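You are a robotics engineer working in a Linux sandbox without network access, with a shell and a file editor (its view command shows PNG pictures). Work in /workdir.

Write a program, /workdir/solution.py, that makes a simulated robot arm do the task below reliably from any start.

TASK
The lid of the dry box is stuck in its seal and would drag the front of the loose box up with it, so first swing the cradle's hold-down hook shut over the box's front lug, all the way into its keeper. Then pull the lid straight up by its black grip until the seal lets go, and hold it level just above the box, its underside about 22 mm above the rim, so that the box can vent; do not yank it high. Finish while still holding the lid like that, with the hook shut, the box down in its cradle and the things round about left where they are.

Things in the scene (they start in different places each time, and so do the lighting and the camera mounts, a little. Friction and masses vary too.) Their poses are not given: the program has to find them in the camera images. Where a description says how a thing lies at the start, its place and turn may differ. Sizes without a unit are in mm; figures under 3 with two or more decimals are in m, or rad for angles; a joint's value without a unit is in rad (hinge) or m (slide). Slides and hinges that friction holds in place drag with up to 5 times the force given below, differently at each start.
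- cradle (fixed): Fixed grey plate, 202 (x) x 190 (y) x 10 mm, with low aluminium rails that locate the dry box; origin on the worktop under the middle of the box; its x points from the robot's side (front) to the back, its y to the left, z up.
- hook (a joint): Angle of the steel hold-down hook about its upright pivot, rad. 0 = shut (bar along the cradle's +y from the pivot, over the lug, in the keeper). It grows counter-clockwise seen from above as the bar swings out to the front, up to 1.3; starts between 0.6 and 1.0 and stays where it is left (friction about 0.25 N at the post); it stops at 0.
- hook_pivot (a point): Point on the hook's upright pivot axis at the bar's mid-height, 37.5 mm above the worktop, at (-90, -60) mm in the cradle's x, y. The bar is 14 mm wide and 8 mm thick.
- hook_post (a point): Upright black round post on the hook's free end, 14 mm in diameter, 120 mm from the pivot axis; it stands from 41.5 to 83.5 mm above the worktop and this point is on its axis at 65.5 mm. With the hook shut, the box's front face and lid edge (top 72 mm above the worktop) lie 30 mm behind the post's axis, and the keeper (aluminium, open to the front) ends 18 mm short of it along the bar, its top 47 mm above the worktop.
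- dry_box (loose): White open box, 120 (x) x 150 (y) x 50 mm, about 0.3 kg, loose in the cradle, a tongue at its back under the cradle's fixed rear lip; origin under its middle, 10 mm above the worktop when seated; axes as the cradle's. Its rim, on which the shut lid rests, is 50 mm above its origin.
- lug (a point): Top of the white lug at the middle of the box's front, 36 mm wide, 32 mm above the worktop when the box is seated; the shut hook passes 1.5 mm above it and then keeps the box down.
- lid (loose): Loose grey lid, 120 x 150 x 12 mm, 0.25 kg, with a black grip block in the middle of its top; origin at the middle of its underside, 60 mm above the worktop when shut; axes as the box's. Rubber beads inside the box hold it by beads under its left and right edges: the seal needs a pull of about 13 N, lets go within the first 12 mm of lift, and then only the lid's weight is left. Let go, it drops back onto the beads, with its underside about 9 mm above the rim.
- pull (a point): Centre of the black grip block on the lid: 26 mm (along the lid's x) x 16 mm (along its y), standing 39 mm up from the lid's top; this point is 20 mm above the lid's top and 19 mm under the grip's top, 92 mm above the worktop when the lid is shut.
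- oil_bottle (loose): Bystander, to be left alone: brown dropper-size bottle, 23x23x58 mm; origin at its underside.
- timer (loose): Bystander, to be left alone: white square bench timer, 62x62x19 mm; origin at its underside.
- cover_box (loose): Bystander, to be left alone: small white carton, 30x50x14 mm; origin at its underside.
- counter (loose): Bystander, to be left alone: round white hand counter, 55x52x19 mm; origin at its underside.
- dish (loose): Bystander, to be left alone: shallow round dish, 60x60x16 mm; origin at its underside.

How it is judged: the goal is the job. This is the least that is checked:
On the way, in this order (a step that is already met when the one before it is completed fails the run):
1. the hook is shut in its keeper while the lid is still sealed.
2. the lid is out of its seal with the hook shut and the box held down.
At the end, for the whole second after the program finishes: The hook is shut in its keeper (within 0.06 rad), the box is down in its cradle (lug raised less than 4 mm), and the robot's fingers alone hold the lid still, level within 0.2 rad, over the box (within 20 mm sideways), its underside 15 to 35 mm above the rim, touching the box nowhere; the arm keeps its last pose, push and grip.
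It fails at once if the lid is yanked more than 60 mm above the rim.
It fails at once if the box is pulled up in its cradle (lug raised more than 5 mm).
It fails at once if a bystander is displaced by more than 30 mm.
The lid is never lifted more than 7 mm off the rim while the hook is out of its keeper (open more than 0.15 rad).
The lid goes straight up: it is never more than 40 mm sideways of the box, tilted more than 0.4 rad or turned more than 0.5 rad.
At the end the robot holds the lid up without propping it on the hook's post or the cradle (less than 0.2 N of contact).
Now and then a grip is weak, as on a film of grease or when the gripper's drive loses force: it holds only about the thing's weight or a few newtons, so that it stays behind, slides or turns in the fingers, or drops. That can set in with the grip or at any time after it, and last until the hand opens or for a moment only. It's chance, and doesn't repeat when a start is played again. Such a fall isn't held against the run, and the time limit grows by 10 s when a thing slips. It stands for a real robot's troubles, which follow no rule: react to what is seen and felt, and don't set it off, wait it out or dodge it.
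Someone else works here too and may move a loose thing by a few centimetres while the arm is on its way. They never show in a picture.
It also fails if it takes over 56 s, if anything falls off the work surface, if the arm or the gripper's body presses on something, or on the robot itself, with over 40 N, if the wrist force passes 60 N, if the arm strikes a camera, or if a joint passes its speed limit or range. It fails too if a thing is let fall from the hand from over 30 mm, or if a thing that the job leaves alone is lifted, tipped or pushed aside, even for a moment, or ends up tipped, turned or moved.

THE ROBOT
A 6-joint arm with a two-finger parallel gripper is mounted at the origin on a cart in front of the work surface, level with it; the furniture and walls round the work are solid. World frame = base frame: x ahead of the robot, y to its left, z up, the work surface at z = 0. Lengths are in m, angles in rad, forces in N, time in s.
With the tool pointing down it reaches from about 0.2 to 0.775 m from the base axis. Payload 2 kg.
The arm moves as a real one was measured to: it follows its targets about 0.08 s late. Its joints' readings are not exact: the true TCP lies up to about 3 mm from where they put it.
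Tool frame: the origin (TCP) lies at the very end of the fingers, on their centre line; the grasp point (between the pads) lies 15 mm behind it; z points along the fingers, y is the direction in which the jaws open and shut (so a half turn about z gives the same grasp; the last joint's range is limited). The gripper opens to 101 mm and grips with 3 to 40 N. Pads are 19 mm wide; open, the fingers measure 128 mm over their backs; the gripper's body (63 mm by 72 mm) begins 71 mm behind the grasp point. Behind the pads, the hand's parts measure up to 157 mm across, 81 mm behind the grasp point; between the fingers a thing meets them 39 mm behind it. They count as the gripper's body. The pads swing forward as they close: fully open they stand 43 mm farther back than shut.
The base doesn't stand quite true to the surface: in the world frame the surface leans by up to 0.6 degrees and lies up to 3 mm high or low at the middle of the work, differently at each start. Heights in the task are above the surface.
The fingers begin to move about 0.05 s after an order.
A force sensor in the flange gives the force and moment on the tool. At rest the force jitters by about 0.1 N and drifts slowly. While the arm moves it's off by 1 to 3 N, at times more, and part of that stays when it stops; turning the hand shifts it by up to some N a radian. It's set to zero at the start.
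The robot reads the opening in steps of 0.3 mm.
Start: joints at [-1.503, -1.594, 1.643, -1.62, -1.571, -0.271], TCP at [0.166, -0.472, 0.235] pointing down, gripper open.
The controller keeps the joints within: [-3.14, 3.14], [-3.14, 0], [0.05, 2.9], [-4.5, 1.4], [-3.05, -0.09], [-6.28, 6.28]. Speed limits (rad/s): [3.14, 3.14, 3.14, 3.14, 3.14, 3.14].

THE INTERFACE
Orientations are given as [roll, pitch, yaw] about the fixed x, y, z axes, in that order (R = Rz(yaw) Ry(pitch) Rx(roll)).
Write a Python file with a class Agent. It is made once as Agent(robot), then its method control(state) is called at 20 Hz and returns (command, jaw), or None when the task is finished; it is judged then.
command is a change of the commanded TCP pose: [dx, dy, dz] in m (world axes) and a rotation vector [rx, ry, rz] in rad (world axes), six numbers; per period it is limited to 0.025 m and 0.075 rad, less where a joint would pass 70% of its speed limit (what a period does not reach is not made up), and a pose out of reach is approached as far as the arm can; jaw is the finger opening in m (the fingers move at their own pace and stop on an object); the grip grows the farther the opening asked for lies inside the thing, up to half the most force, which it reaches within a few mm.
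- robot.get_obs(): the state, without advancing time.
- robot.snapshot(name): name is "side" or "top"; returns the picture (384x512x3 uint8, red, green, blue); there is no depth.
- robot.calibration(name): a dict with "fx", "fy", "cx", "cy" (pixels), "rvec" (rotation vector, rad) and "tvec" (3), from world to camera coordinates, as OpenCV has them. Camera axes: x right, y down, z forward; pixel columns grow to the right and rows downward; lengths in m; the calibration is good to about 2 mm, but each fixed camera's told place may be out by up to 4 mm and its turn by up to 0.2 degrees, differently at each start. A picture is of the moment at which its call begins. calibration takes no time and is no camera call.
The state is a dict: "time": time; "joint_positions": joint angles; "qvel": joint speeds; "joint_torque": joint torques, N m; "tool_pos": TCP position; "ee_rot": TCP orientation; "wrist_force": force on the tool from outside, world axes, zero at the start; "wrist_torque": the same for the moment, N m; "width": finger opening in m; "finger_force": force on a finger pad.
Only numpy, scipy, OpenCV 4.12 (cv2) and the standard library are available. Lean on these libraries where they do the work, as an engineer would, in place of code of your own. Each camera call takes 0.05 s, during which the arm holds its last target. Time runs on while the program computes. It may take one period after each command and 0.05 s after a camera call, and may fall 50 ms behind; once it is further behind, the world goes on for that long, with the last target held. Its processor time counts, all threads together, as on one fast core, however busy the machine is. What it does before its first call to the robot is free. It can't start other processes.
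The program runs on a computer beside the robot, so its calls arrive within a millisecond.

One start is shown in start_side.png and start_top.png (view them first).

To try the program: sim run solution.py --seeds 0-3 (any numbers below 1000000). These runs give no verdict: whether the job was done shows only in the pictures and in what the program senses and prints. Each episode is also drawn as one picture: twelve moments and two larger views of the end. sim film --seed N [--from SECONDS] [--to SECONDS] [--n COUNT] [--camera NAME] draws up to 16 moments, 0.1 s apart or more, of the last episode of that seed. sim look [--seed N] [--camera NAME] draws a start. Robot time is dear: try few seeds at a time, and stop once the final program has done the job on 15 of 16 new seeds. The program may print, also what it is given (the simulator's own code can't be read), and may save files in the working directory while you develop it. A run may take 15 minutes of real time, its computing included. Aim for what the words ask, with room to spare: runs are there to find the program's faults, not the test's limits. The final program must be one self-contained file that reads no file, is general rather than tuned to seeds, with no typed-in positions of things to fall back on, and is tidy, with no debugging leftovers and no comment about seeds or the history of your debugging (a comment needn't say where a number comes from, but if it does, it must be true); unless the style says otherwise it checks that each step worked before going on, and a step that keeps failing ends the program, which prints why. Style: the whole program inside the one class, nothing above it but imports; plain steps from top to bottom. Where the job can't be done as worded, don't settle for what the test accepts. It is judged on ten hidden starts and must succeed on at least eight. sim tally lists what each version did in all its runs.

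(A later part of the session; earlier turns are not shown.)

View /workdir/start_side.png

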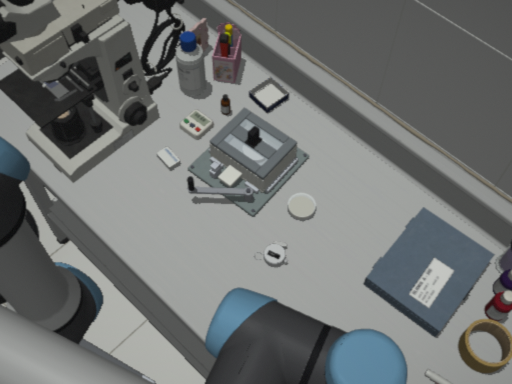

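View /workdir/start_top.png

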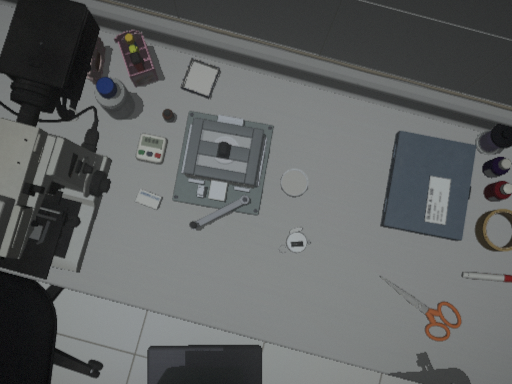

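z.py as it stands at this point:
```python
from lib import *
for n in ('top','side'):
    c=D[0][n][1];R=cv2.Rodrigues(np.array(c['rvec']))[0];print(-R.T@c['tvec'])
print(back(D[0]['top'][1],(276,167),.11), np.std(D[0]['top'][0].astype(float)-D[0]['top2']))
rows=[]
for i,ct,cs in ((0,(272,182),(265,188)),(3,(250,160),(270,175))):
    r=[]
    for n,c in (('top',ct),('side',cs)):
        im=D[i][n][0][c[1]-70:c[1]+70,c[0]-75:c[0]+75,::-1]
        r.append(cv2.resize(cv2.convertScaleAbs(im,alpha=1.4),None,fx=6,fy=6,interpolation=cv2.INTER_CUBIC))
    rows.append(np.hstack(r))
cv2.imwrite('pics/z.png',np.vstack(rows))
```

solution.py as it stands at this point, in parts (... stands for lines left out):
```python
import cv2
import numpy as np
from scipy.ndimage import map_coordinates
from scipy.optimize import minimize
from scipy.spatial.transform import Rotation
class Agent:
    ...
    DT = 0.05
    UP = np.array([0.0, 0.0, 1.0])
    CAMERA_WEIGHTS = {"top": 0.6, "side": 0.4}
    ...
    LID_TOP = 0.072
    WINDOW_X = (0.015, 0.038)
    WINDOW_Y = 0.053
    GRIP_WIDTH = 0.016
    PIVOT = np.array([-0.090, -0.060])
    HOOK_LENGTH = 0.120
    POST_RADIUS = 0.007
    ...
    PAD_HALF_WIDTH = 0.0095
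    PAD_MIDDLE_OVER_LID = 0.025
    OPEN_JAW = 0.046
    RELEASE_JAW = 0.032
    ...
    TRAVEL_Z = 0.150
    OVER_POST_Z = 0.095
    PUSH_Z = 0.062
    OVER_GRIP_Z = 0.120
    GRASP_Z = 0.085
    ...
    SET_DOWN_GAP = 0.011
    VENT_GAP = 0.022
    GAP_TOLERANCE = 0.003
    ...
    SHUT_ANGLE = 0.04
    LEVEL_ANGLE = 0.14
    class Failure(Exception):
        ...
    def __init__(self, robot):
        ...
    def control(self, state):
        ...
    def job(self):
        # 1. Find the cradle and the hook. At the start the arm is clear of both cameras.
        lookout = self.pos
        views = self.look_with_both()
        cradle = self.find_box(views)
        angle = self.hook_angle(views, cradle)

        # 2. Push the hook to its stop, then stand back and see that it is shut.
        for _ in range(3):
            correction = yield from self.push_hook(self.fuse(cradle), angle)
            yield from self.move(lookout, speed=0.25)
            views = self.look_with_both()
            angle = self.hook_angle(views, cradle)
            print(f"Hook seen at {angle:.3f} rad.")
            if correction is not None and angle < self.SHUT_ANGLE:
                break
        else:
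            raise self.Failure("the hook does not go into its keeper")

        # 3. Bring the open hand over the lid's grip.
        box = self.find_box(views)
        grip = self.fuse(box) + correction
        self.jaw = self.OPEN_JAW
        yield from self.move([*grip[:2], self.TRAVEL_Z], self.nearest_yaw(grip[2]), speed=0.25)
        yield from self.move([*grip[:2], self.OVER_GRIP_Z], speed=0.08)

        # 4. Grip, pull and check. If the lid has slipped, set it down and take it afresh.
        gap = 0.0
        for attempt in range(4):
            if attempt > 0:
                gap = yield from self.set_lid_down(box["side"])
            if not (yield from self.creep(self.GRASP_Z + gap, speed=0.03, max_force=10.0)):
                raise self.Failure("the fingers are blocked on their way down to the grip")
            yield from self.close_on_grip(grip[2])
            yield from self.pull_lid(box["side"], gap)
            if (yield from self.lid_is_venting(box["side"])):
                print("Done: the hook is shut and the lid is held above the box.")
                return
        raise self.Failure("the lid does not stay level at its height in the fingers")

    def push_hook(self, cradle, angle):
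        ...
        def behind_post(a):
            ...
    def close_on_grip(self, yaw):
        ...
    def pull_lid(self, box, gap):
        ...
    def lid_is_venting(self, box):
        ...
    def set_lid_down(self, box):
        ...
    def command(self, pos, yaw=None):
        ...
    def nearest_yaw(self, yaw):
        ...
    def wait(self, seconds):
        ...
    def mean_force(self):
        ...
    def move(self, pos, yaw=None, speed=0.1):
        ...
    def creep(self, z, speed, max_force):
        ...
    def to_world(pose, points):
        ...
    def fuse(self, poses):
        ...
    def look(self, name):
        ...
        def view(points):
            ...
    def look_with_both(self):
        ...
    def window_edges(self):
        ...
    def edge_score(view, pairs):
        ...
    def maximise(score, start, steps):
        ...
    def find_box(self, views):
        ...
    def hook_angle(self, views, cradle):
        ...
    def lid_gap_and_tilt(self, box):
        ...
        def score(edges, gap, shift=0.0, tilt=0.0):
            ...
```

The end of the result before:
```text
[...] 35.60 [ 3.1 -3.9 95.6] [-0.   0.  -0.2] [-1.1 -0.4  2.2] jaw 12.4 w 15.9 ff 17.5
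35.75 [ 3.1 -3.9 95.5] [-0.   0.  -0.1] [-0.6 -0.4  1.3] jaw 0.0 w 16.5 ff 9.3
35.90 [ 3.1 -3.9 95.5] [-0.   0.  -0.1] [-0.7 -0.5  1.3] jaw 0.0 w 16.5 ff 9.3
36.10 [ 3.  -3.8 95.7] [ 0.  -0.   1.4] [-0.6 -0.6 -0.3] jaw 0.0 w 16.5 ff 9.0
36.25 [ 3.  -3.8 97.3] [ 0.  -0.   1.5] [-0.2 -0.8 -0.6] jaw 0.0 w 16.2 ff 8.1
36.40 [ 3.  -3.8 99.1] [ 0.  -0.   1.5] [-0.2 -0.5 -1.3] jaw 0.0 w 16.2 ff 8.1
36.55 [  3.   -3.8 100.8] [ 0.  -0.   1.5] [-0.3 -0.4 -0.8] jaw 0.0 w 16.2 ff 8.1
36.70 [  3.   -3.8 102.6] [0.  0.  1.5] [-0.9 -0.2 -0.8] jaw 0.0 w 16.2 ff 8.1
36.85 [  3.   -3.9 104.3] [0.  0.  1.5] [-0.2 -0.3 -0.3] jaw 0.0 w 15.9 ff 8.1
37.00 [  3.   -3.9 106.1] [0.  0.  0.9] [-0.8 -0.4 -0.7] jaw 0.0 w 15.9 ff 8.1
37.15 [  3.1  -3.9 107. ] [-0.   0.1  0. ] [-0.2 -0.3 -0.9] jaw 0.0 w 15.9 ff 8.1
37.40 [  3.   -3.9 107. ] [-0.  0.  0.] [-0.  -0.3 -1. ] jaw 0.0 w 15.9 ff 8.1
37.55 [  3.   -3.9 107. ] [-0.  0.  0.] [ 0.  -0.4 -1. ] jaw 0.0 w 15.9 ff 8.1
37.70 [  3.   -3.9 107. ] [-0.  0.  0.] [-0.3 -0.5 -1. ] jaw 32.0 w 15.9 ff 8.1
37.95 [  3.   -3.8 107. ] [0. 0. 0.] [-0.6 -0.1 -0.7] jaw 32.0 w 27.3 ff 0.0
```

```bash
cd /workdir; sed -i 's/for attempt in range(4)/for attempt in range(5)/' solution.py
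cat solution.py wrap.txt > dev3.py; cat >> dev3.py <<'E'
    npush=0
    def push_hook(s,c,a):
        s.npush+=1
        if s.npush==1: s.POST_RADIUS=.034
        r=yield from super().push_hook(c,a); s.POST_RADIUS=.007; return r
E
sim run dev3.py --seeds 27; cat solution.py
```

```text
seed 27: ran (41.85 s, 0.25 s of it while the program computed)
  peaks (forces smoothed over 0.04 s; joint_speed as a share of its limit): {'wrist_N': 22.62, 'joint_speed': 0.43}
  printed:
    Hook seen at 0.080 rad.
    Hook seen at 0.005 rad.
    centred [-0.1 -0.6  0. ]
       t 37.4 [0.0004 0.0053]
       t 39.5 [0.0212 0.0087]
       t 40.0 [0.022  0.0025]
       t 40.5 [0.022  0.0064]
    Lid seen 22.0 mm above the rim, tilted 0.01 rad; grip 23 N.
    Done: the hook is shut and the lid is held above the box.
    runs/1777.pkl
seed 27 drawn, picture: /workdir/pics/film_37_27.png
1 run
import cv2
import numpy as np
from scipy.ndimage import map_coordinates
from scipy.optimize import minimize
from scipy.spatial.transform import Rotation


class Agent:
    """Pushes the hold-down hook shut, then pulls the lid out of its seal and holds it to vent.

    A pose is (x, y, yaw) in the world. Steps that take time are generators that yield one
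    command per period. The cameras place things to some millimetres; touch does the rest.
    """

    DT = 0.05
    UP = np.array([0.0, 0.0, 1.0])
    CAMERA_WEIGHTS = {"top": 0.6, "side": 0.4}

    # Geometry in the cradle's frame, m.
    LID_TOP = 0.072
    WINDOW_X = (0.015, 0.038)
    WINDOW_Y = 0.053
    GRIP_WIDTH = 0.016
    PIVOT = np.array([-0.090, -0.060])
    HOOK_LENGTH = 0.120
    POST_RADIUS = 0.007

    # The hand, m.
    PAD_HALF_WIDTH = 0.0095
    PAD_MIDDLE_OVER_LID = 0.025
    OPEN_JAW = 0.046
    RELEASE_JAW = 0.032

    # Heights of the fingertips, m.
    TRAVEL_Z = 0.150
    OVER_POST_Z = 0.095
    PUSH_Z = 0.062
    OVER_GRIP_Z = 0.120
    GRASP_Z = 0.085

    # Gaps between the lid's underside and the rim, m.
    SET_DOWN_GAP = 0.011
    VENT_GAP = 0.022
    GAP_TOLERANCE = 0.003

    # Angles that pass the checks, rad.
    SHUT_ANGLE = 0.04
    LEVEL_ANGLE = 0.14

    class Failure(Exception):
        """A step did not work and trying again will not help."""

    def __init__(self, robot):
        cv2.setNumThreads(1)
        self.robot = robot
        self.state = robot.get_obs()
        self.pos = np.array(self.state["tool_pos"])
        self.yaw = self.state["ee_rot"][2]
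        self.jaw = self.state["width"]
        self.steps = self.job()

    def control(self, state):
        self.state = state
        try:
            return next(self.steps, None)
        except self.Failure as failure:
            print("Stopped:", failure)
            return None

    # ---------------------------------------------------------------- the job

    def job(self):
        # 1. Find the cradle and the hook. At the start the arm is clear of both cameras.
        lookout = self.pos
        views = self.look_with_both()
        cradle = self.find_box(views)
        angle = self.hook_angle(views, cradle)

        # 2. Push the hook to its stop, then stand back and see that it is shut.
        for _ in range(3):
            correction = yield from self.push_hook(self.fuse(cradle), angle)
            yield from self.move(lookout, speed=0.25)
            views = self.look_with_both()
            angle = self.hook_angle(views, cradle)
            print(f"Hook seen at {angle:.3f} rad.")
            if correction is not None and angle < self.SHUT_ANGLE:
                break
        else:
            raise self.Failure("the hook does not go into its keeper")

        # 3. Bring the open hand over the lid's grip.
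        box = self.find_box(views)
        grip = self.fuse(box) + correction
        self.jaw = self.OPEN_JAW
        yield from self.move([*grip[:2], self.TRAVEL_Z], self.nearest_yaw(grip[2]), speed=0.25)
        yield from self.move([*grip[:2], self.OVER_GRIP_Z], speed=0.08)

        # 4. Grip, pull and check. If the lid has slipped, set it down and take it afresh.
        gap = 0.0
        for attempt in range(5):
            if attempt > 0:
                gap = yield from self.set_lid_down(box["side"])
            if not (yield from self.creep(self.GRASP_Z + gap, speed=0.03, max_force=10.0)):
                raise self.Failure("the fingers are blocked on their way down to the grip")
            yield from self.close_on_grip(grip[2])
            yield from self.pull_lid(box["side"], gap)
            if (yield from self.lid_is_venting(box["side"])):
                print("Done: the hook is shut and the lid is held above the box.")
                return
        raise self.Failure("the lid does not stay level at its height in the fingers")

    def push_hook(self, cradle, angle):
        """Sweeps the shut fingers along the post's arc until they feel the stop.

        Returns the correction that the stop's place gives to the cameras' pose of the cradle,
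        or None if no stop was felt.
        """
        start, near_stop = max(angle, 0.0) + 0.18, 0.13
        shut_yaw = self.nearest_yaw(cradle[2] + start) - start
        inward = self.to_world([0.0, 0.0, cradle[2]], [1.0, 0.0, 0.0])

        def behind_post(a):
            along, out = np.array([-np.sin(a), np.cos(a)]), np.array([-np.cos(a), -np.sin(a)])
            xy = self.PIVOT + self.HOOK_LENGTH * along + (self.POST_RADIUS + self.PAD_HALF_WIDTH) * out
            return self.to_world(cradle, [*xy, self.PUSH_Z])

        self.jaw = 0.0
        xy = behind_post(start)[:2]
        yield from self.move([*xy, self.TRAVEL_Z], shut_yaw + start, speed=0.2)
        yield from self.move([*xy, self.OVER_POST_Z], speed=0.1)
        if not (yield from self.creep(self.PUSH_Z, speed=0.03, max_force=10.0)):
            raise self.Failure("the fingers are blocked on their way down beside the hook's post")

        zero = yield from self.mean_force()
        for a in np.arange(start, near_stop, -0.012):
            yield self.command(behind_post(a), shut_yaw + a)
            if np.linalg.norm(self.state["wrist_force"] - zero) > 20.0:
                break
        yield from self.wait(0.2)

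        # Turning the hand shifts the force reading, so the slow last part takes a new zero.
        correction = None
        if np.linalg.norm(self.state["wrist_force"] - zero) < 20.0:
            zero = yield from self.mean_force()
            for a in np.arange(near_stop, -0.13, -0.003):
                yield self.command(behind_post(a), shut_yaw + a)
                if (zero - self.state["wrist_force"]) @ inward > 5.0:
                    correction = inward * ((self.state["tool_pos"] - behind_post(0.0)) @ inward)
                    break

        backward = self.to_world([0.0, 0.0, cradle[2] + a], [-0.008, 0.0, 0.0])
        yield from self.move(self.pos + backward, speed=0.05)
        yield from self.move([*self.pos[:2], self.TRAVEL_Z], speed=0.15)
        return correction

    def close_on_grip(self, yaw):
        """Closes slowly and gives way to the finger that touches first, so the box is not shoved."""
        sideways = self.to_world([0.0, 0.0, yaw], [0.0, 1.0, 0.0])
        zero = yield from self.mean_force()
        for _ in range(140):
            push = (self.state["wrist_force"] - zero) @ sideways
            if abs(push) > 1.0:
                yield self.command(self.pos + 0.0003 * np.sign(push) * sideways)
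            else:
                self.jaw -= 0.0007
                yield self.command(self.pos)
            if self.jaw < self.GRIP_WIDTH - 0.003:
                break
        self.jaw = 0.0
        yield from self.wait(0.3)
        if abs(self.state["width"] - self.GRIP_WIDTH) > 0.004:
            raise self.Failure(f"the fingers shut to {self.state['width'] * 1000:.0f} mm, not on the grip")

    def pull_lid(self, box, gap):
        """Pulls the lid up from gap to its venting height and makes up for a little give in the grip."""
        if not (yield from self.creep(self.pos[2] + self.VENT_GAP - gap, speed=0.012, max_force=35.0)):
            raise self.Failure("the lid does not come out of its seal")
        shortfall = self.VENT_GAP - self.lid_gap_and_tilt(box)[0]
        if abs(shortfall) < self.GAP_TOLERANCE:
            yield from self.move(self.pos + shortfall * self.UP)

    def lid_is_venting(self, box):
        """Whether the lid is firmly held, level, at its height, and not sinking."""
        first_gap, _ = self.lid_gap_and_tilt(box)
        yield from self.wait(0.4)
        gap, tilt = self.lid_gap_and_tilt(box)
        squeeze = self.state["finger_force"]
        print(f"Lid seen {gap * 1000:.1f} mm above the rim, tilted {tilt:.2f} rad; grip {squeeze:.0f} N.")
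        return (abs(gap - self.VENT_GAP) < self.GAP_TOLERANCE and first_gap - gap < 0.001
                and tilt < self.LEVEL_ANGLE and squeeze > 10.0)

    def set_lid_down(self, box):
        """Lowers the lid to the beads, lets go, and returns the gap at which it rests."""
        gap, _ = self.lid_gap_and_tilt(box)
        if gap > self.SET_DOWN_GAP:
            yield from self.creep(self.pos[2] - (gap - self.SET_DOWN_GAP), speed=0.015, max_force=5.0)
        self.jaw = self.RELEASE_JAW
        yield from self.wait(0.6)
        gap, _ = self.lid_gap_and_tilt(box)
        return np.clip(gap, 0.0, self.SET_DOWN_GAP)

    # ---------------------------------------------------------------- motion

    def command(self, pos, yaw=None):
        """The command that takes the arm's target to pos and yaw, pointing down."""
        yaw = self.yaw if yaw is None else yaw
        change = np.r_[pos - self.pos, 0.0, 0.0, yaw - self.yaw]
        self.pos, self.yaw = np.array(pos, float), yaw
        return change, self.jaw

    def nearest_yaw(self, yaw):
        """The same grasp, with the least turn of the hand."""
        return yaw + np.pi * np.round((self.yaw - yaw) / np.pi)

    def wait(self, seconds):
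        for _ in range(round(seconds / self.DT)):
            yield self.command(self.pos)

    def mean_force(self):
        readings = []
        for command in self.wait(0.2):
            yield command
            readings.append(self.state["wrist_force"])
        return np.mean(readings, axis=0)

    def move(self, pos, yaw=None, speed=0.1):
        """A smooth straight move through free space."""
        start, start_yaw = self.pos, self.yaw
        way, turn = pos - start, 0.0 if yaw is None else yaw - start_yaw
        seconds = max(np.linalg.norm(way) / speed, abs(turn) / 0.5, 0.3)
        for t in np.linspace(0.0, np.pi, int(seconds / self.DT) + 2)[1:]:
            share = (1.0 - np.cos(t)) / 2.0
            yield self.command(start + share * way, start_yaw + share * turn)
        yield from self.wait(0.2)
        if np.linalg.norm(self.state["tool_pos"] - self.pos) > 0.004:
            raise self.Failure(f"the arm does not reach {np.round(self.pos, 3)}")

    def creep(self, z, speed, max_force):
        """Moves straight up or down to z. Stops and returns False if that takes too much force."""
        zero = self.state["wrist_force"][2]
        direction = np.sign(z - self.pos[2])
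        count = int(abs(z - self.pos[2]) / (speed * self.DT)) + 2
        for height in np.r_[np.linspace(self.pos[2], z, count)[1:], [z] * 4]:
            yield self.command(np.array([*self.pos[:2], height]))
            if direction * (zero - self.state["wrist_force"][2]) > max_force:
                yield self.command(np.array([*self.pos[:2], self.state["tool_pos"][2]]))
                return False
        return True

    # ---------------------------------------------------------------- vision

    @staticmethod
    def to_world(pose, points):
        return Rotation.from_euler("z", pose[2]).apply(points) + [pose[0], pose[1], 0.0]

    def fuse(self, poses):
        return sum(weight * poses[name] for name, weight in self.CAMERA_WEIGHTS.items())

    def look(self, name):
        """Takes a picture and returns a function that gives its log brightness at world points."""
        image = np.log(self.robot.snapshot(name).mean(axis=2) + 8.0)
        cal = self.robot.calibration(name)
        turn = Rotation.from_rotvec(cal["rvec"]).as_matrix()

        def view(points):
            x, y, z = np.moveaxis(points @ turn.T + cal["tvec"], -1, 0)
            pixels = [cal["fy"] * y / z + cal["cy"], cal["fx"] * x / z + cal["cx"]]
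            return map_coordinates(image, pixels, order=1, mode="nearest")

        return view

    def look_with_both(self):
        return {name: self.look(name) for name in self.CAMERA_WEIGHTS}

    def window_edges(self):
        """Points of the lid's top just inside, and just outside, its two light windows."""
        near, far = self.WINDOW_X
        points, inward = [], []
        for s in (-1, 1):
            for y in np.linspace(-0.05, 0.05, 41):
                points += [(s * near, y, 0), (s * far, y, 0)]
                inward += [(s, 0, 0), (-s, 0, 0)]
            for x in np.linspace(near + 0.003, far - 0.003, 12):
                points += [(x, s * self.WINDOW_Y, 0), (-x, s * self.WINDOW_Y, 0)]
                inward += [(0, -s, 0), (0, -s, 0)]
        step = 0.002 * np.array(inward)
        return np.stack([points + step, points - step])

    @staticmethod
    def edge_score(view, pairs):
        """How clearly the first point of each pair is lighter than the second, from -1 to 1."""
        inside, outside = view(pairs.reshape(-1, 3)).reshape(2, -1)
        return np.tanh(3.0 * (inside - outside)).mean()

    @staticmethod
    def maximise(score, start, steps):
        """Refines the parameters from start; steps gives their scales."""
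        n = len(start)
        fit = minimize(lambda q: -score(start + q * steps), np.zeros(n), method="Nelder-Mead",
                       options={"initial_simplex": np.eye(n + 1, n), "xatol": 0.03, "fatol": 1e-3})
        return start + fit.x * steps, -fit.fun

    def find_box(self, views):
        """The pose of the shut box as each camera has it, found by its lid's windows and grip."""
        cell, half = 0.0025, 22
        xs, ys = np.arange(0.25, 0.87, cell), np.arange(-0.5, 0.35, cell)
        plane = np.stack(np.meshgrid(xs, ys, [self.LID_TOP], indexing="ij"), axis=-1)[:, :, 0]
        u, v = np.mgrid[-half:half + 1, -half:half + 1] * cell
        edges = self.window_edges().reshape(-1, 3) + self.LID_TOP * self.UP
        poses = {}
        for name, view in views.items():
            picture = np.float32(view(plane))
            matches = []
            for yaw in np.arange(-0.9, 0.91, 0.05):
                x = abs(u * np.cos(yaw) + v * np.sin(yaw))
                y = abs(v * np.cos(yaw) - u * np.sin(yaw))
                windows = (x > self.WINDOW_X[0]) & (x < self.WINDOW_X[1]) & (y < self.WINDOW_Y)
                template = np.float32(0.5 * windows - (np.maximum(x, y) < 0.014))
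                _, match, _, (j, i) = cv2.minMaxLoc(cv2.matchTemplate(picture, template, cv2.TM_CCOEFF_NORMED))
                matches.append((match, xs[i + half], ys[j + half], yaw))
            poses[name], score = self.maximise(lambda pose: self.edge_score(view, self.to_world(pose, edges)),
                                               np.array(max(matches)[1:]), [0.002, 0.002, 0.03])
            if score < 0.2:
                raise self.Failure(f"the {name} camera does not find the lid")
        apart = poses["top"] - poses["side"]
        if np.linalg.norm(apart[:2]) > 0.025 or abs(apart[2]) > 0.06:
            raise self.Failure("the cameras disagree on where the lid is")
        return poses

    def hook_angle(self, views, cradle):
        """The angle along the hook's arc at which both cameras see the black post."""
        angles = np.arange(-0.15, 1.4, 0.005)
        arc = self.PIVOT + self.HOOK_LENGTH * np.c_[-np.sin(angles), np.cos(angles)]
        post = np.array([(0.004 * np.cos(a), 0.004 * np.sin(a), z)
                         for a in np.arange(6) * np.pi / 3 for z in np.linspace(0.046, 0.080, 6)])
        points = (np.c_[arc, np.zeros(len(arc))][:, None] + post).reshape(-1, 3)
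        light = np.mean([view(self.to_world(cradle[name], points)).reshape(len(arc), -1)
                         for name, view in views.items()], axis=(0, 2))
        if np.median(light) - light.min() < 0.25:
            raise self.Failure("the hook's post is not to be seen")
        return angles[light.argmin()]

    def lid_gap_and_tilt(self, box):
        """The lid's gap above the rim and its tilt about the jaws' axis, seen under the arm.

        box is the side camera's own pose of the shut box, so that camera's errors cancel.
        The arm hides most of the rear window, so the gap is read from the front one alone.
        """
        view = self.look("side")
        both = self.window_edges()
        front = both[:, both[0, :, 0] < 0.0]
        pads = self.PAD_MIDDLE_OVER_LID * self.UP

        def score(edges, gap, shift=0.0, tilt=0.0):
            points = Rotation.from_euler("y", tilt).apply(edges.reshape(-1, 3) - pads) + pads
            return self.edge_score(view, self.to_world(box, points + [0.0, shift, self.LID_TOP + gap]))

        best, gap = max((score(front, gap), gap) for gap in np.arange(-0.004, 0.036, 0.0004))
        if best < 0.15:
            raise self.Failure("the side camera has lost sight of the lid")
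        (_, _, tilt), _ = self.maximise(lambda lid: score(both, *lid), np.array([gap, 0.0, 0.0]),
                                        [0.002, 0.001, 0.05])
        return gap, abs(tilt)
```

```bash
cd /workdir; sim run solution.py --seeds 100-107; sim run solution.py --seeds 108-115
```

```text
seed 100: ran (28.1 s, 0.45 s of it while the program computed)
  peaks (forces smoothed over 0.04 s; joint_speed as a share of its limit): {'wrist_N': 15.58, 'joint_speed': 0.48}
  printed:
    Hook seen at -0.005 rad.
    Lid seen 21.2 mm above the rim, tilted 0.00 rad; grip 21 N.
    Done: the hook is shut and the lid is held above the box.
seed 101: ran (28.08 s, 0.33 s of it while the program computed)
  peaks (forces smoothed over 0.04 s; joint_speed as a share of its limit): {'wrist_N': 17.72, 'joint_speed': 0.36}
  printed:
    Hook seen at 0.000 rad.
    Lid seen 22.0 mm above the rim, tilted 0.03 rad; grip 21 N.
    Done: the hook is shut and the lid is held above the box.
seed 102: ran (27.82 s, 0.53 s of it while the program computed)
  peaks (forces smoothed over 0.04 s; joint_speed as a share of its limit): {'wrist_N': 16.34, 'joint_speed': 0.41}
  printed:
    Hook seen at 0.000 rad.
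    Lid seen 22.0 mm above the rim, tilted 0.01 rad; grip 21 N.
    Done: the hook is shut and the lid is held above the box.
seed 103: ran (28.2 s, 0.4 s of it while the program computed)
  peaks (forces smoothed over 0.04 s; joint_speed as a share of its limit): {'wrist_N': 19.56, 'joint_speed': 0.4}
  printed:
    Hook seen at -0.005 rad.
    Lid seen 22.0 mm above the rim, tilted 0.01 rad; grip 22 N.
    Done: the hook is shut and the lid is held above the box.
seed 104: ran (28.92 s, 0.23 s of it while the program computed)
  peaks (forces smoothed over 0.04 s; joint_speed as a share of its limit): {'wrist_N': 20.68, 'joint_speed': 0.45}
  printed:
    Hook seen at 0.000 rad.
    Lid seen 21.6 mm above the rim, tilted 0.00 rad; grip 22 N.
    Done: the hook is shut and the lid is held above the box.
seed 105: ran (28.46 s, 0.21 s of it while the program computed)
  peaks (forces smoothed over 0.04 s; joint_speed as a share of its limit): {'wrist_N': 21.02, 'joint_speed': 0.39}
  printed:
    Hook seen at 0.000 rad.
    Lid seen 22.0 mm above the rim, tilted 0.00 rad; grip 23 N.
    Done: the hook is shut and the lid is held above the box.
seed 106: ran (27.43 s, 0.28 s of it while the program computed)
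  peaks (forces smoothed over 0.04 s; joint_speed as a share of its limit): {'wrist_N': 23.14, 'joint_speed': 0.44}
  printed:
    Hook seen at -0.005 rad.
    Lid seen 21.6 mm above the rim, tilted 0.02 rad; grip 23 N.
    Done: the hook is shut and the lid is held above the box.
seed 107: ran (31.67 s, 0.23 s of it while the program computed)
  peaks (forces smoothed over 0.04 s; joint_speed as a share of its limit): {'wrist_N': 17.27, 'joint_speed': 0.44}
  printed:
    Hook seen at -0.005 rad.
    Lid seen 22.8 mm above the rim, tilted 0.27 rad; grip 21 N.
    Lid seen 22.4 mm above the rim, tilted 0.10 rad; grip 18 N.
    Done: the hook is shut and the lid is held above the box.
seed 100 drawn, picture: /workdir/pics/film_45_100.png
seed 101 drawn, picture: /workdir/pics/film_45_101.png
seed 102 drawn, picture: /workdir/pics/film_45_102.png
seed 103 drawn, picture: /workdir/pics/film_45_103.png
seed 104 drawn, picture: /workdir/pics/film_45_104.png
seed 105 drawn, picture: /workdir/pics/film_45_105.png
seed 106 drawn, picture: /workdir/pics/film_45_106.png
seed 107 drawn, picture: /workdir/pics/film_45_107.png
8 run
seed 108: ran (26.5 s, 0.65 s of it while the program computed)
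  peaks (forces smoothed over 0.04 s; joint_speed as a share of its limit): {'wrist_N': 16.46, 'joint_speed': 0.46}
  printed:
    Hook seen at -0.005 rad.
    Lid seen 22.0 mm above the rim, tilted 0.01 rad; grip 21 N.
    Done: the hook is shut and the lid is held above the box.
seed 109: ran (33.94 s, 0.49 s of it while the program computed)
  peaks (forces smoothed over 0.04 s; joint_speed as a share of its limit): {'wrist_N': 16.74, 'joint_speed': 0.43}
  printed:
    Hook seen at 0.000 rad.
    Lid seen 7.2 mm above the rim, tilted 0.01 rad; grip 19 N.
    Lid seen 22.4 mm above the rim, tilted 0.08 rad; grip 17 N.
    Done: the hook is shut and the lid is held above the box.
seed 110: ran (27.31 s, 0.51 s of it while the program computed)
  peaks (forces smoothed over 0.04 s; joint_speed as a share of its limit): {'wrist_N': 17.78, 'joint_speed': 0.45}
  printed:
    Hook seen at 0.000 rad.
    Lid seen 22.0 mm above the rim, tilted 0.01 rad; grip 22 N.
    Done: the hook is shut and the lid is held above the box.
seed 111: ran (27.63 s, 0.48 s of it while the program computed)
  peaks (forces smoothed over 0.04 s; joint_speed as a share of its limit): {'wrist_N': 16.04, 'joint_speed': 0.38}
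  printed:
    Hook seen at -0.005 rad.
    Lid seen 22.0 mm above the rim, tilted 0.06 rad; grip 21 N.
    Done: the hook is shut and the lid is held above the box.
seed 112: ran (27.05 s, 0.35 s of it while the program computed)
  peaks (forces smoothed over 0.04 s; joint_speed as a share of its limit): {'wrist_N': 20.95, 'joint_speed': 0.44}
  printed:
    Hook seen at -0.005 rad.
    Lid seen 22.0 mm above the rim, tilted 0.01 rad; grip 22 N.
    Done: the hook is shut and the lid is held above the box.
seed 113: ran (26.92 s, 0.22 s of it while the program computed)
  peaks (forces smoothed over 0.04 s; joint_speed as a share of its limit): {'wrist_N': 18.32, 'joint_speed': 0.39}
  printed:
    Hook seen at 0.000 rad.
    Lid seen 22.0 mm above the rim, tilted 0.05 rad; grip 22 N.
    Done: the hook is shut and the lid is held above the box.
seed 114: ran (28.67 s, 0.32 s of it while the program computed)
  peaks (forces smoothed over 0.04 s; joint_speed as a share of its limit): {'wrist_N': 15.97, 'joint_speed': 0.37}
  printed:
    Hook seen at 0.000 rad.
    Lid seen 22.0 mm above the rim, tilted 0.00 rad; grip 21 N.
    Done: the hook is shut and the lid is held above the box.
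seed 115: ran (27.39 s, 0.14 s of it while the program computed)
  peaks (forces smoothed over 0.04 s; joint_speed as a share of its limit): {'wrist_N': 17.75, 'joint_speed': 0.4}
  printed:
    Hook seen at -0.010 rad.
    Lid seen 22.0 mm above the rim, tilted 0.02 rad; grip 21 N.
    Done: the hook is shut and the lid is held above the box.
seed 108 drawn, picture: /workdir/pics/film_53_108.png
seed 109 drawn, picture: /workdir/pics/film_53_109.png
seed 110 drawn, picture: /workdir/pics/film_53_110.png
seed 111 drawn, picture: /workdir/pics/film_53_111.png
seed 112 drawn, picture: /workdir/pics/film_53_112.png
seed 113 drawn, picture: /workdir/pics/film_53_113.png
seed 114 drawn, picture: /workdir/pics/film_53_114.png
seed 115 drawn, picture: /workdir/pics/film_53_115.png
8 run
```

```bash
cd /workdir; python3 - <<'E'
import cv2,glob,numpy as np
ims=[]
for s in range(100,116):
    im=cv2.imread(glob.glob(f'pics/film_*_{s}.png')[0]); a=cv2.resize(im[790:1030,780:1060],None,fx=1.75,fy=1.75,interpolation=cv2.INTER_CUBIC)
    a=cv2.convertScaleAbs(a,alpha=1.3); cv2.putText(a,str(s),(5,20),0,.7,(0,0,255),2); ims.append(a)
cv2.imwrite('pics/z.png',np.vstack([np.hstack(ims[i:i+4]) for i in range(0,16,4)]))
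E
sim film --seed 107 --from 23 --to 31.6 --n 12 --camera side; sim tally
```

View /workdir/pics/z.png

View /workdir/pics/film_53_109.png

```text
picture: /workdir/pics/part_0_107.png
version 1, probe.py: 12 runs, on seeds 0-11; peak wrist force 0 N, highest fall 0 mm, largest shift of a thing to be left alone 0 mm
version 2, dev.py: 2 runs, on seeds 0-1; peak wrist force 20 N, highest fall 0 mm, largest shift of a thing to be left alone 0 mm
version 3, dev.py: 8 runs, on seeds 4-11; peak wrist force 19 N, highest fall 0 mm, largest shift of a thing to be left alone 0 mm
version 4, dev2.py: 3 runs, on seeds 4,9-10; peak wrist force 18 N, highest fall 0 mm, largest shift of a thing to be left alone 0 mm
version 5, dev.py: 8 runs, on seeds 20-27; peak wrist force 23 N, highest fall 0 mm, largest shift of a thing to be left alone 0 mm
version 6, dev3.py: 3 runs, on seeds 20,22,26; peak wrist force 22 N, highest fall 4 mm, largest shift of a thing to be left alone 0 mm
version 7, dev3.py: 1 runs, on seeds 27; peak wrist force 23 N, highest fall 0 mm, largest shift of a thing to be left alone 0 mm
version 8, solution.py as it stands: 16 runs, on seeds 100-115; peak wrist force 23 N, highest fall 0 mm, largest shift of a thing to be left alone 0 mm
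```

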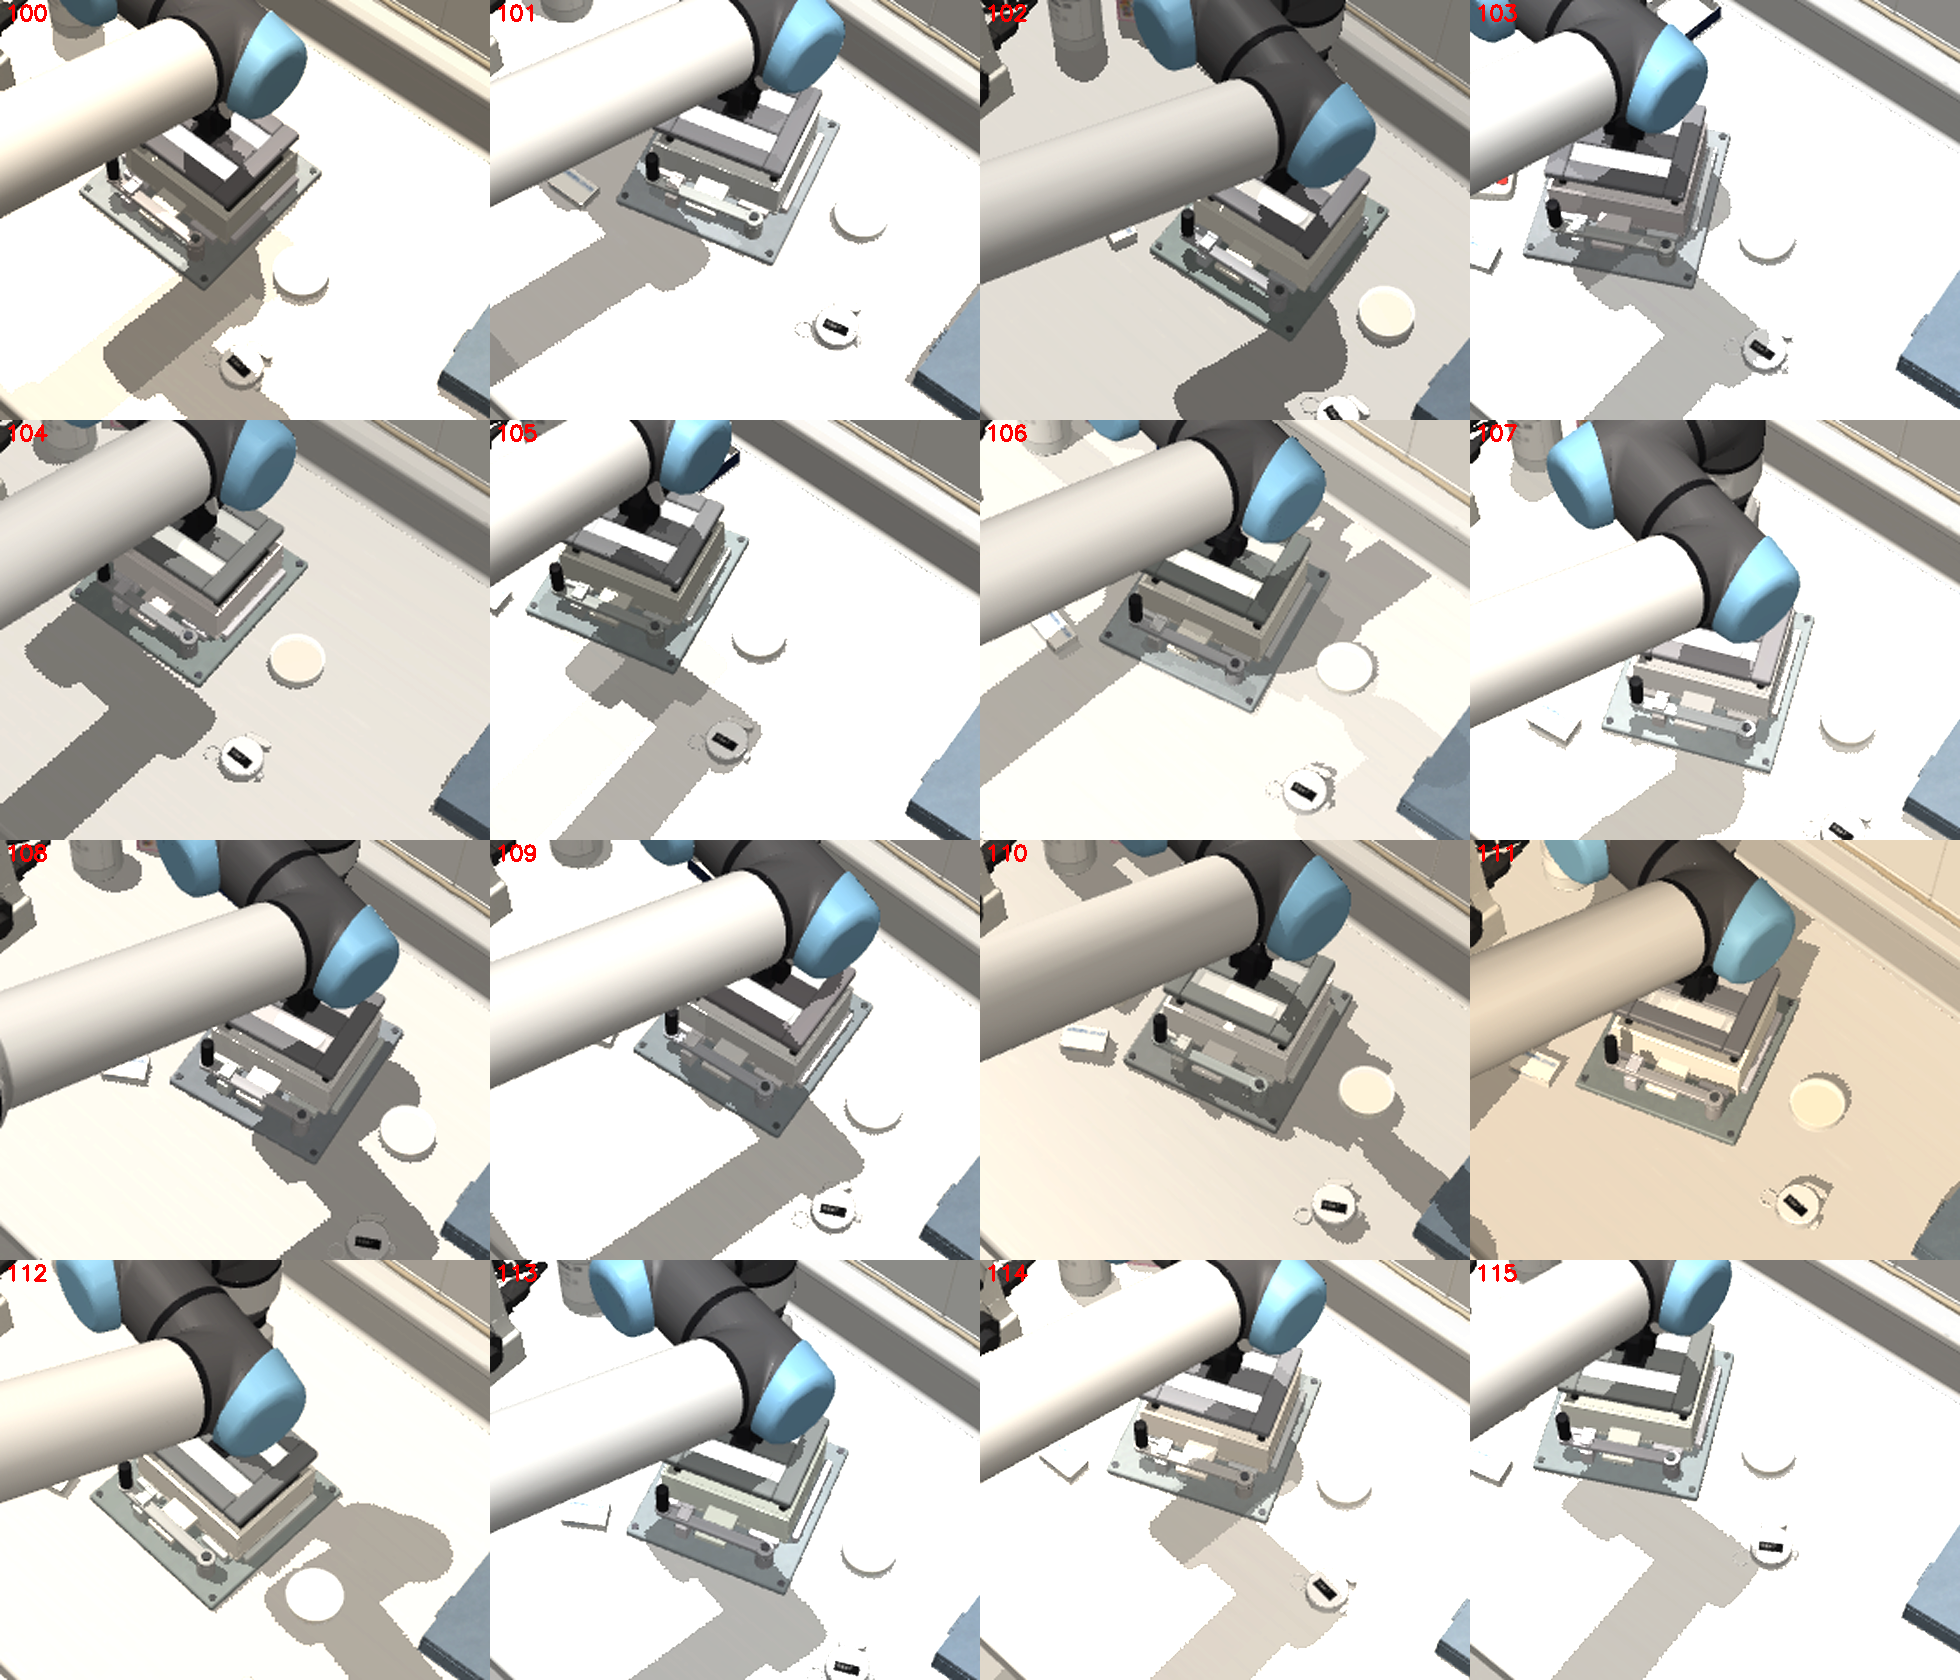

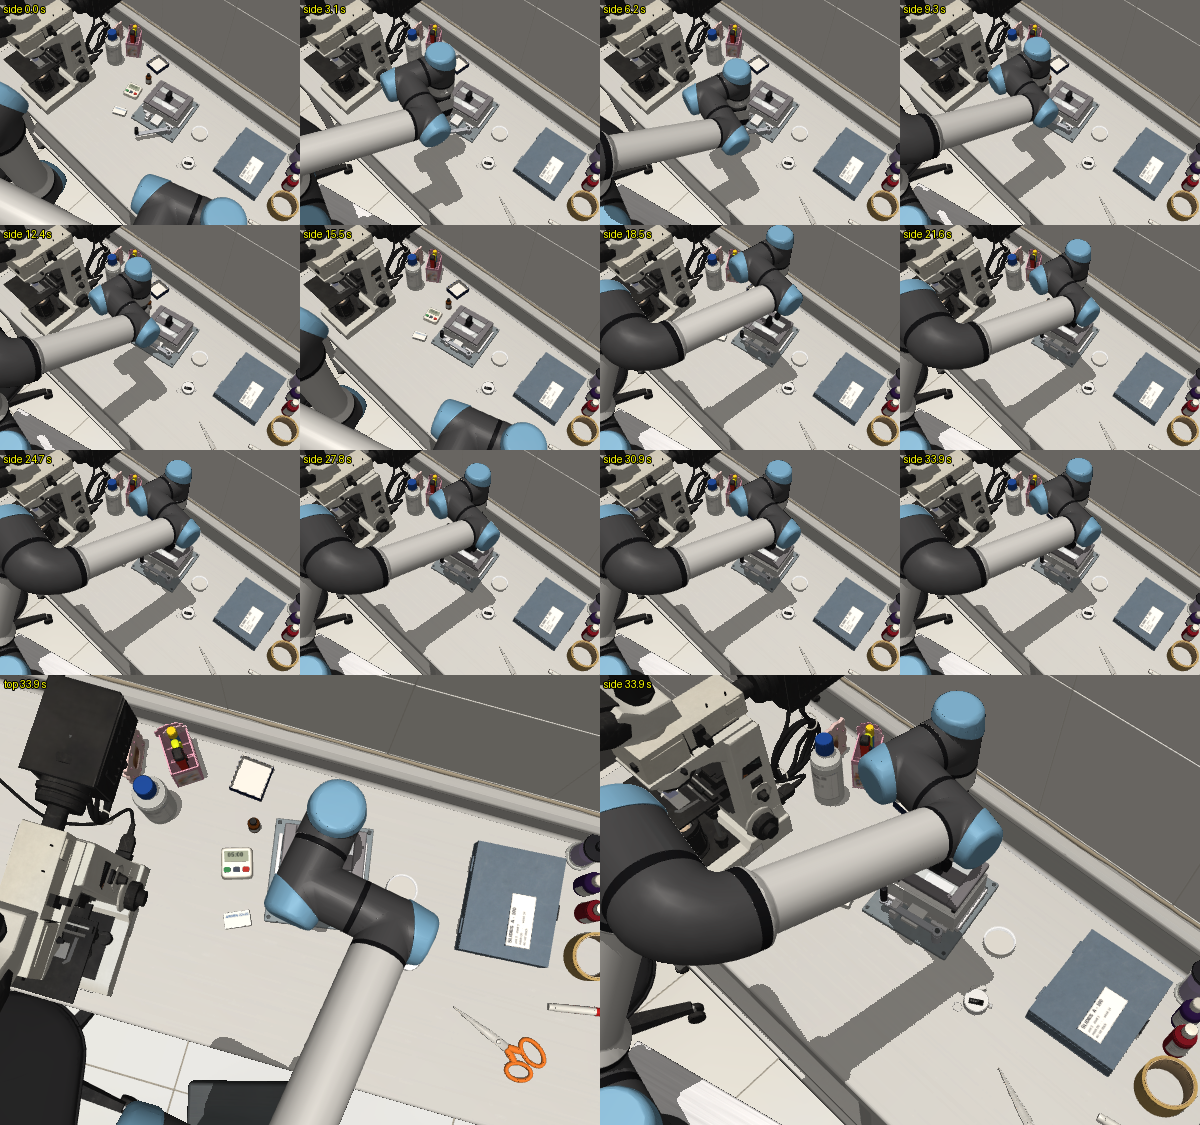

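View /workdir/pics/part_0_107.png

```bash
cd /workdir; rm -rf dev*.py probe.py wrap.txt lib.py m.py z.py mont.py vt.py tt.py show.py data runs __pycache__; ls
```

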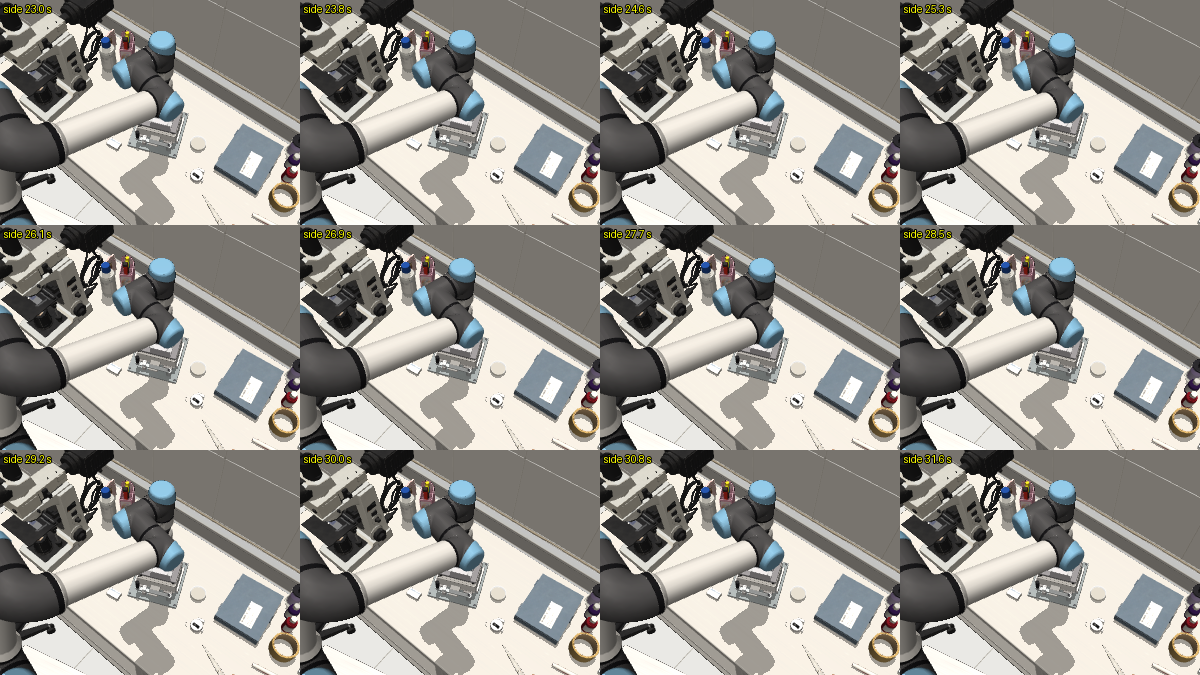

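```text
pics
solution.py
start_side.png
start_top.png
```

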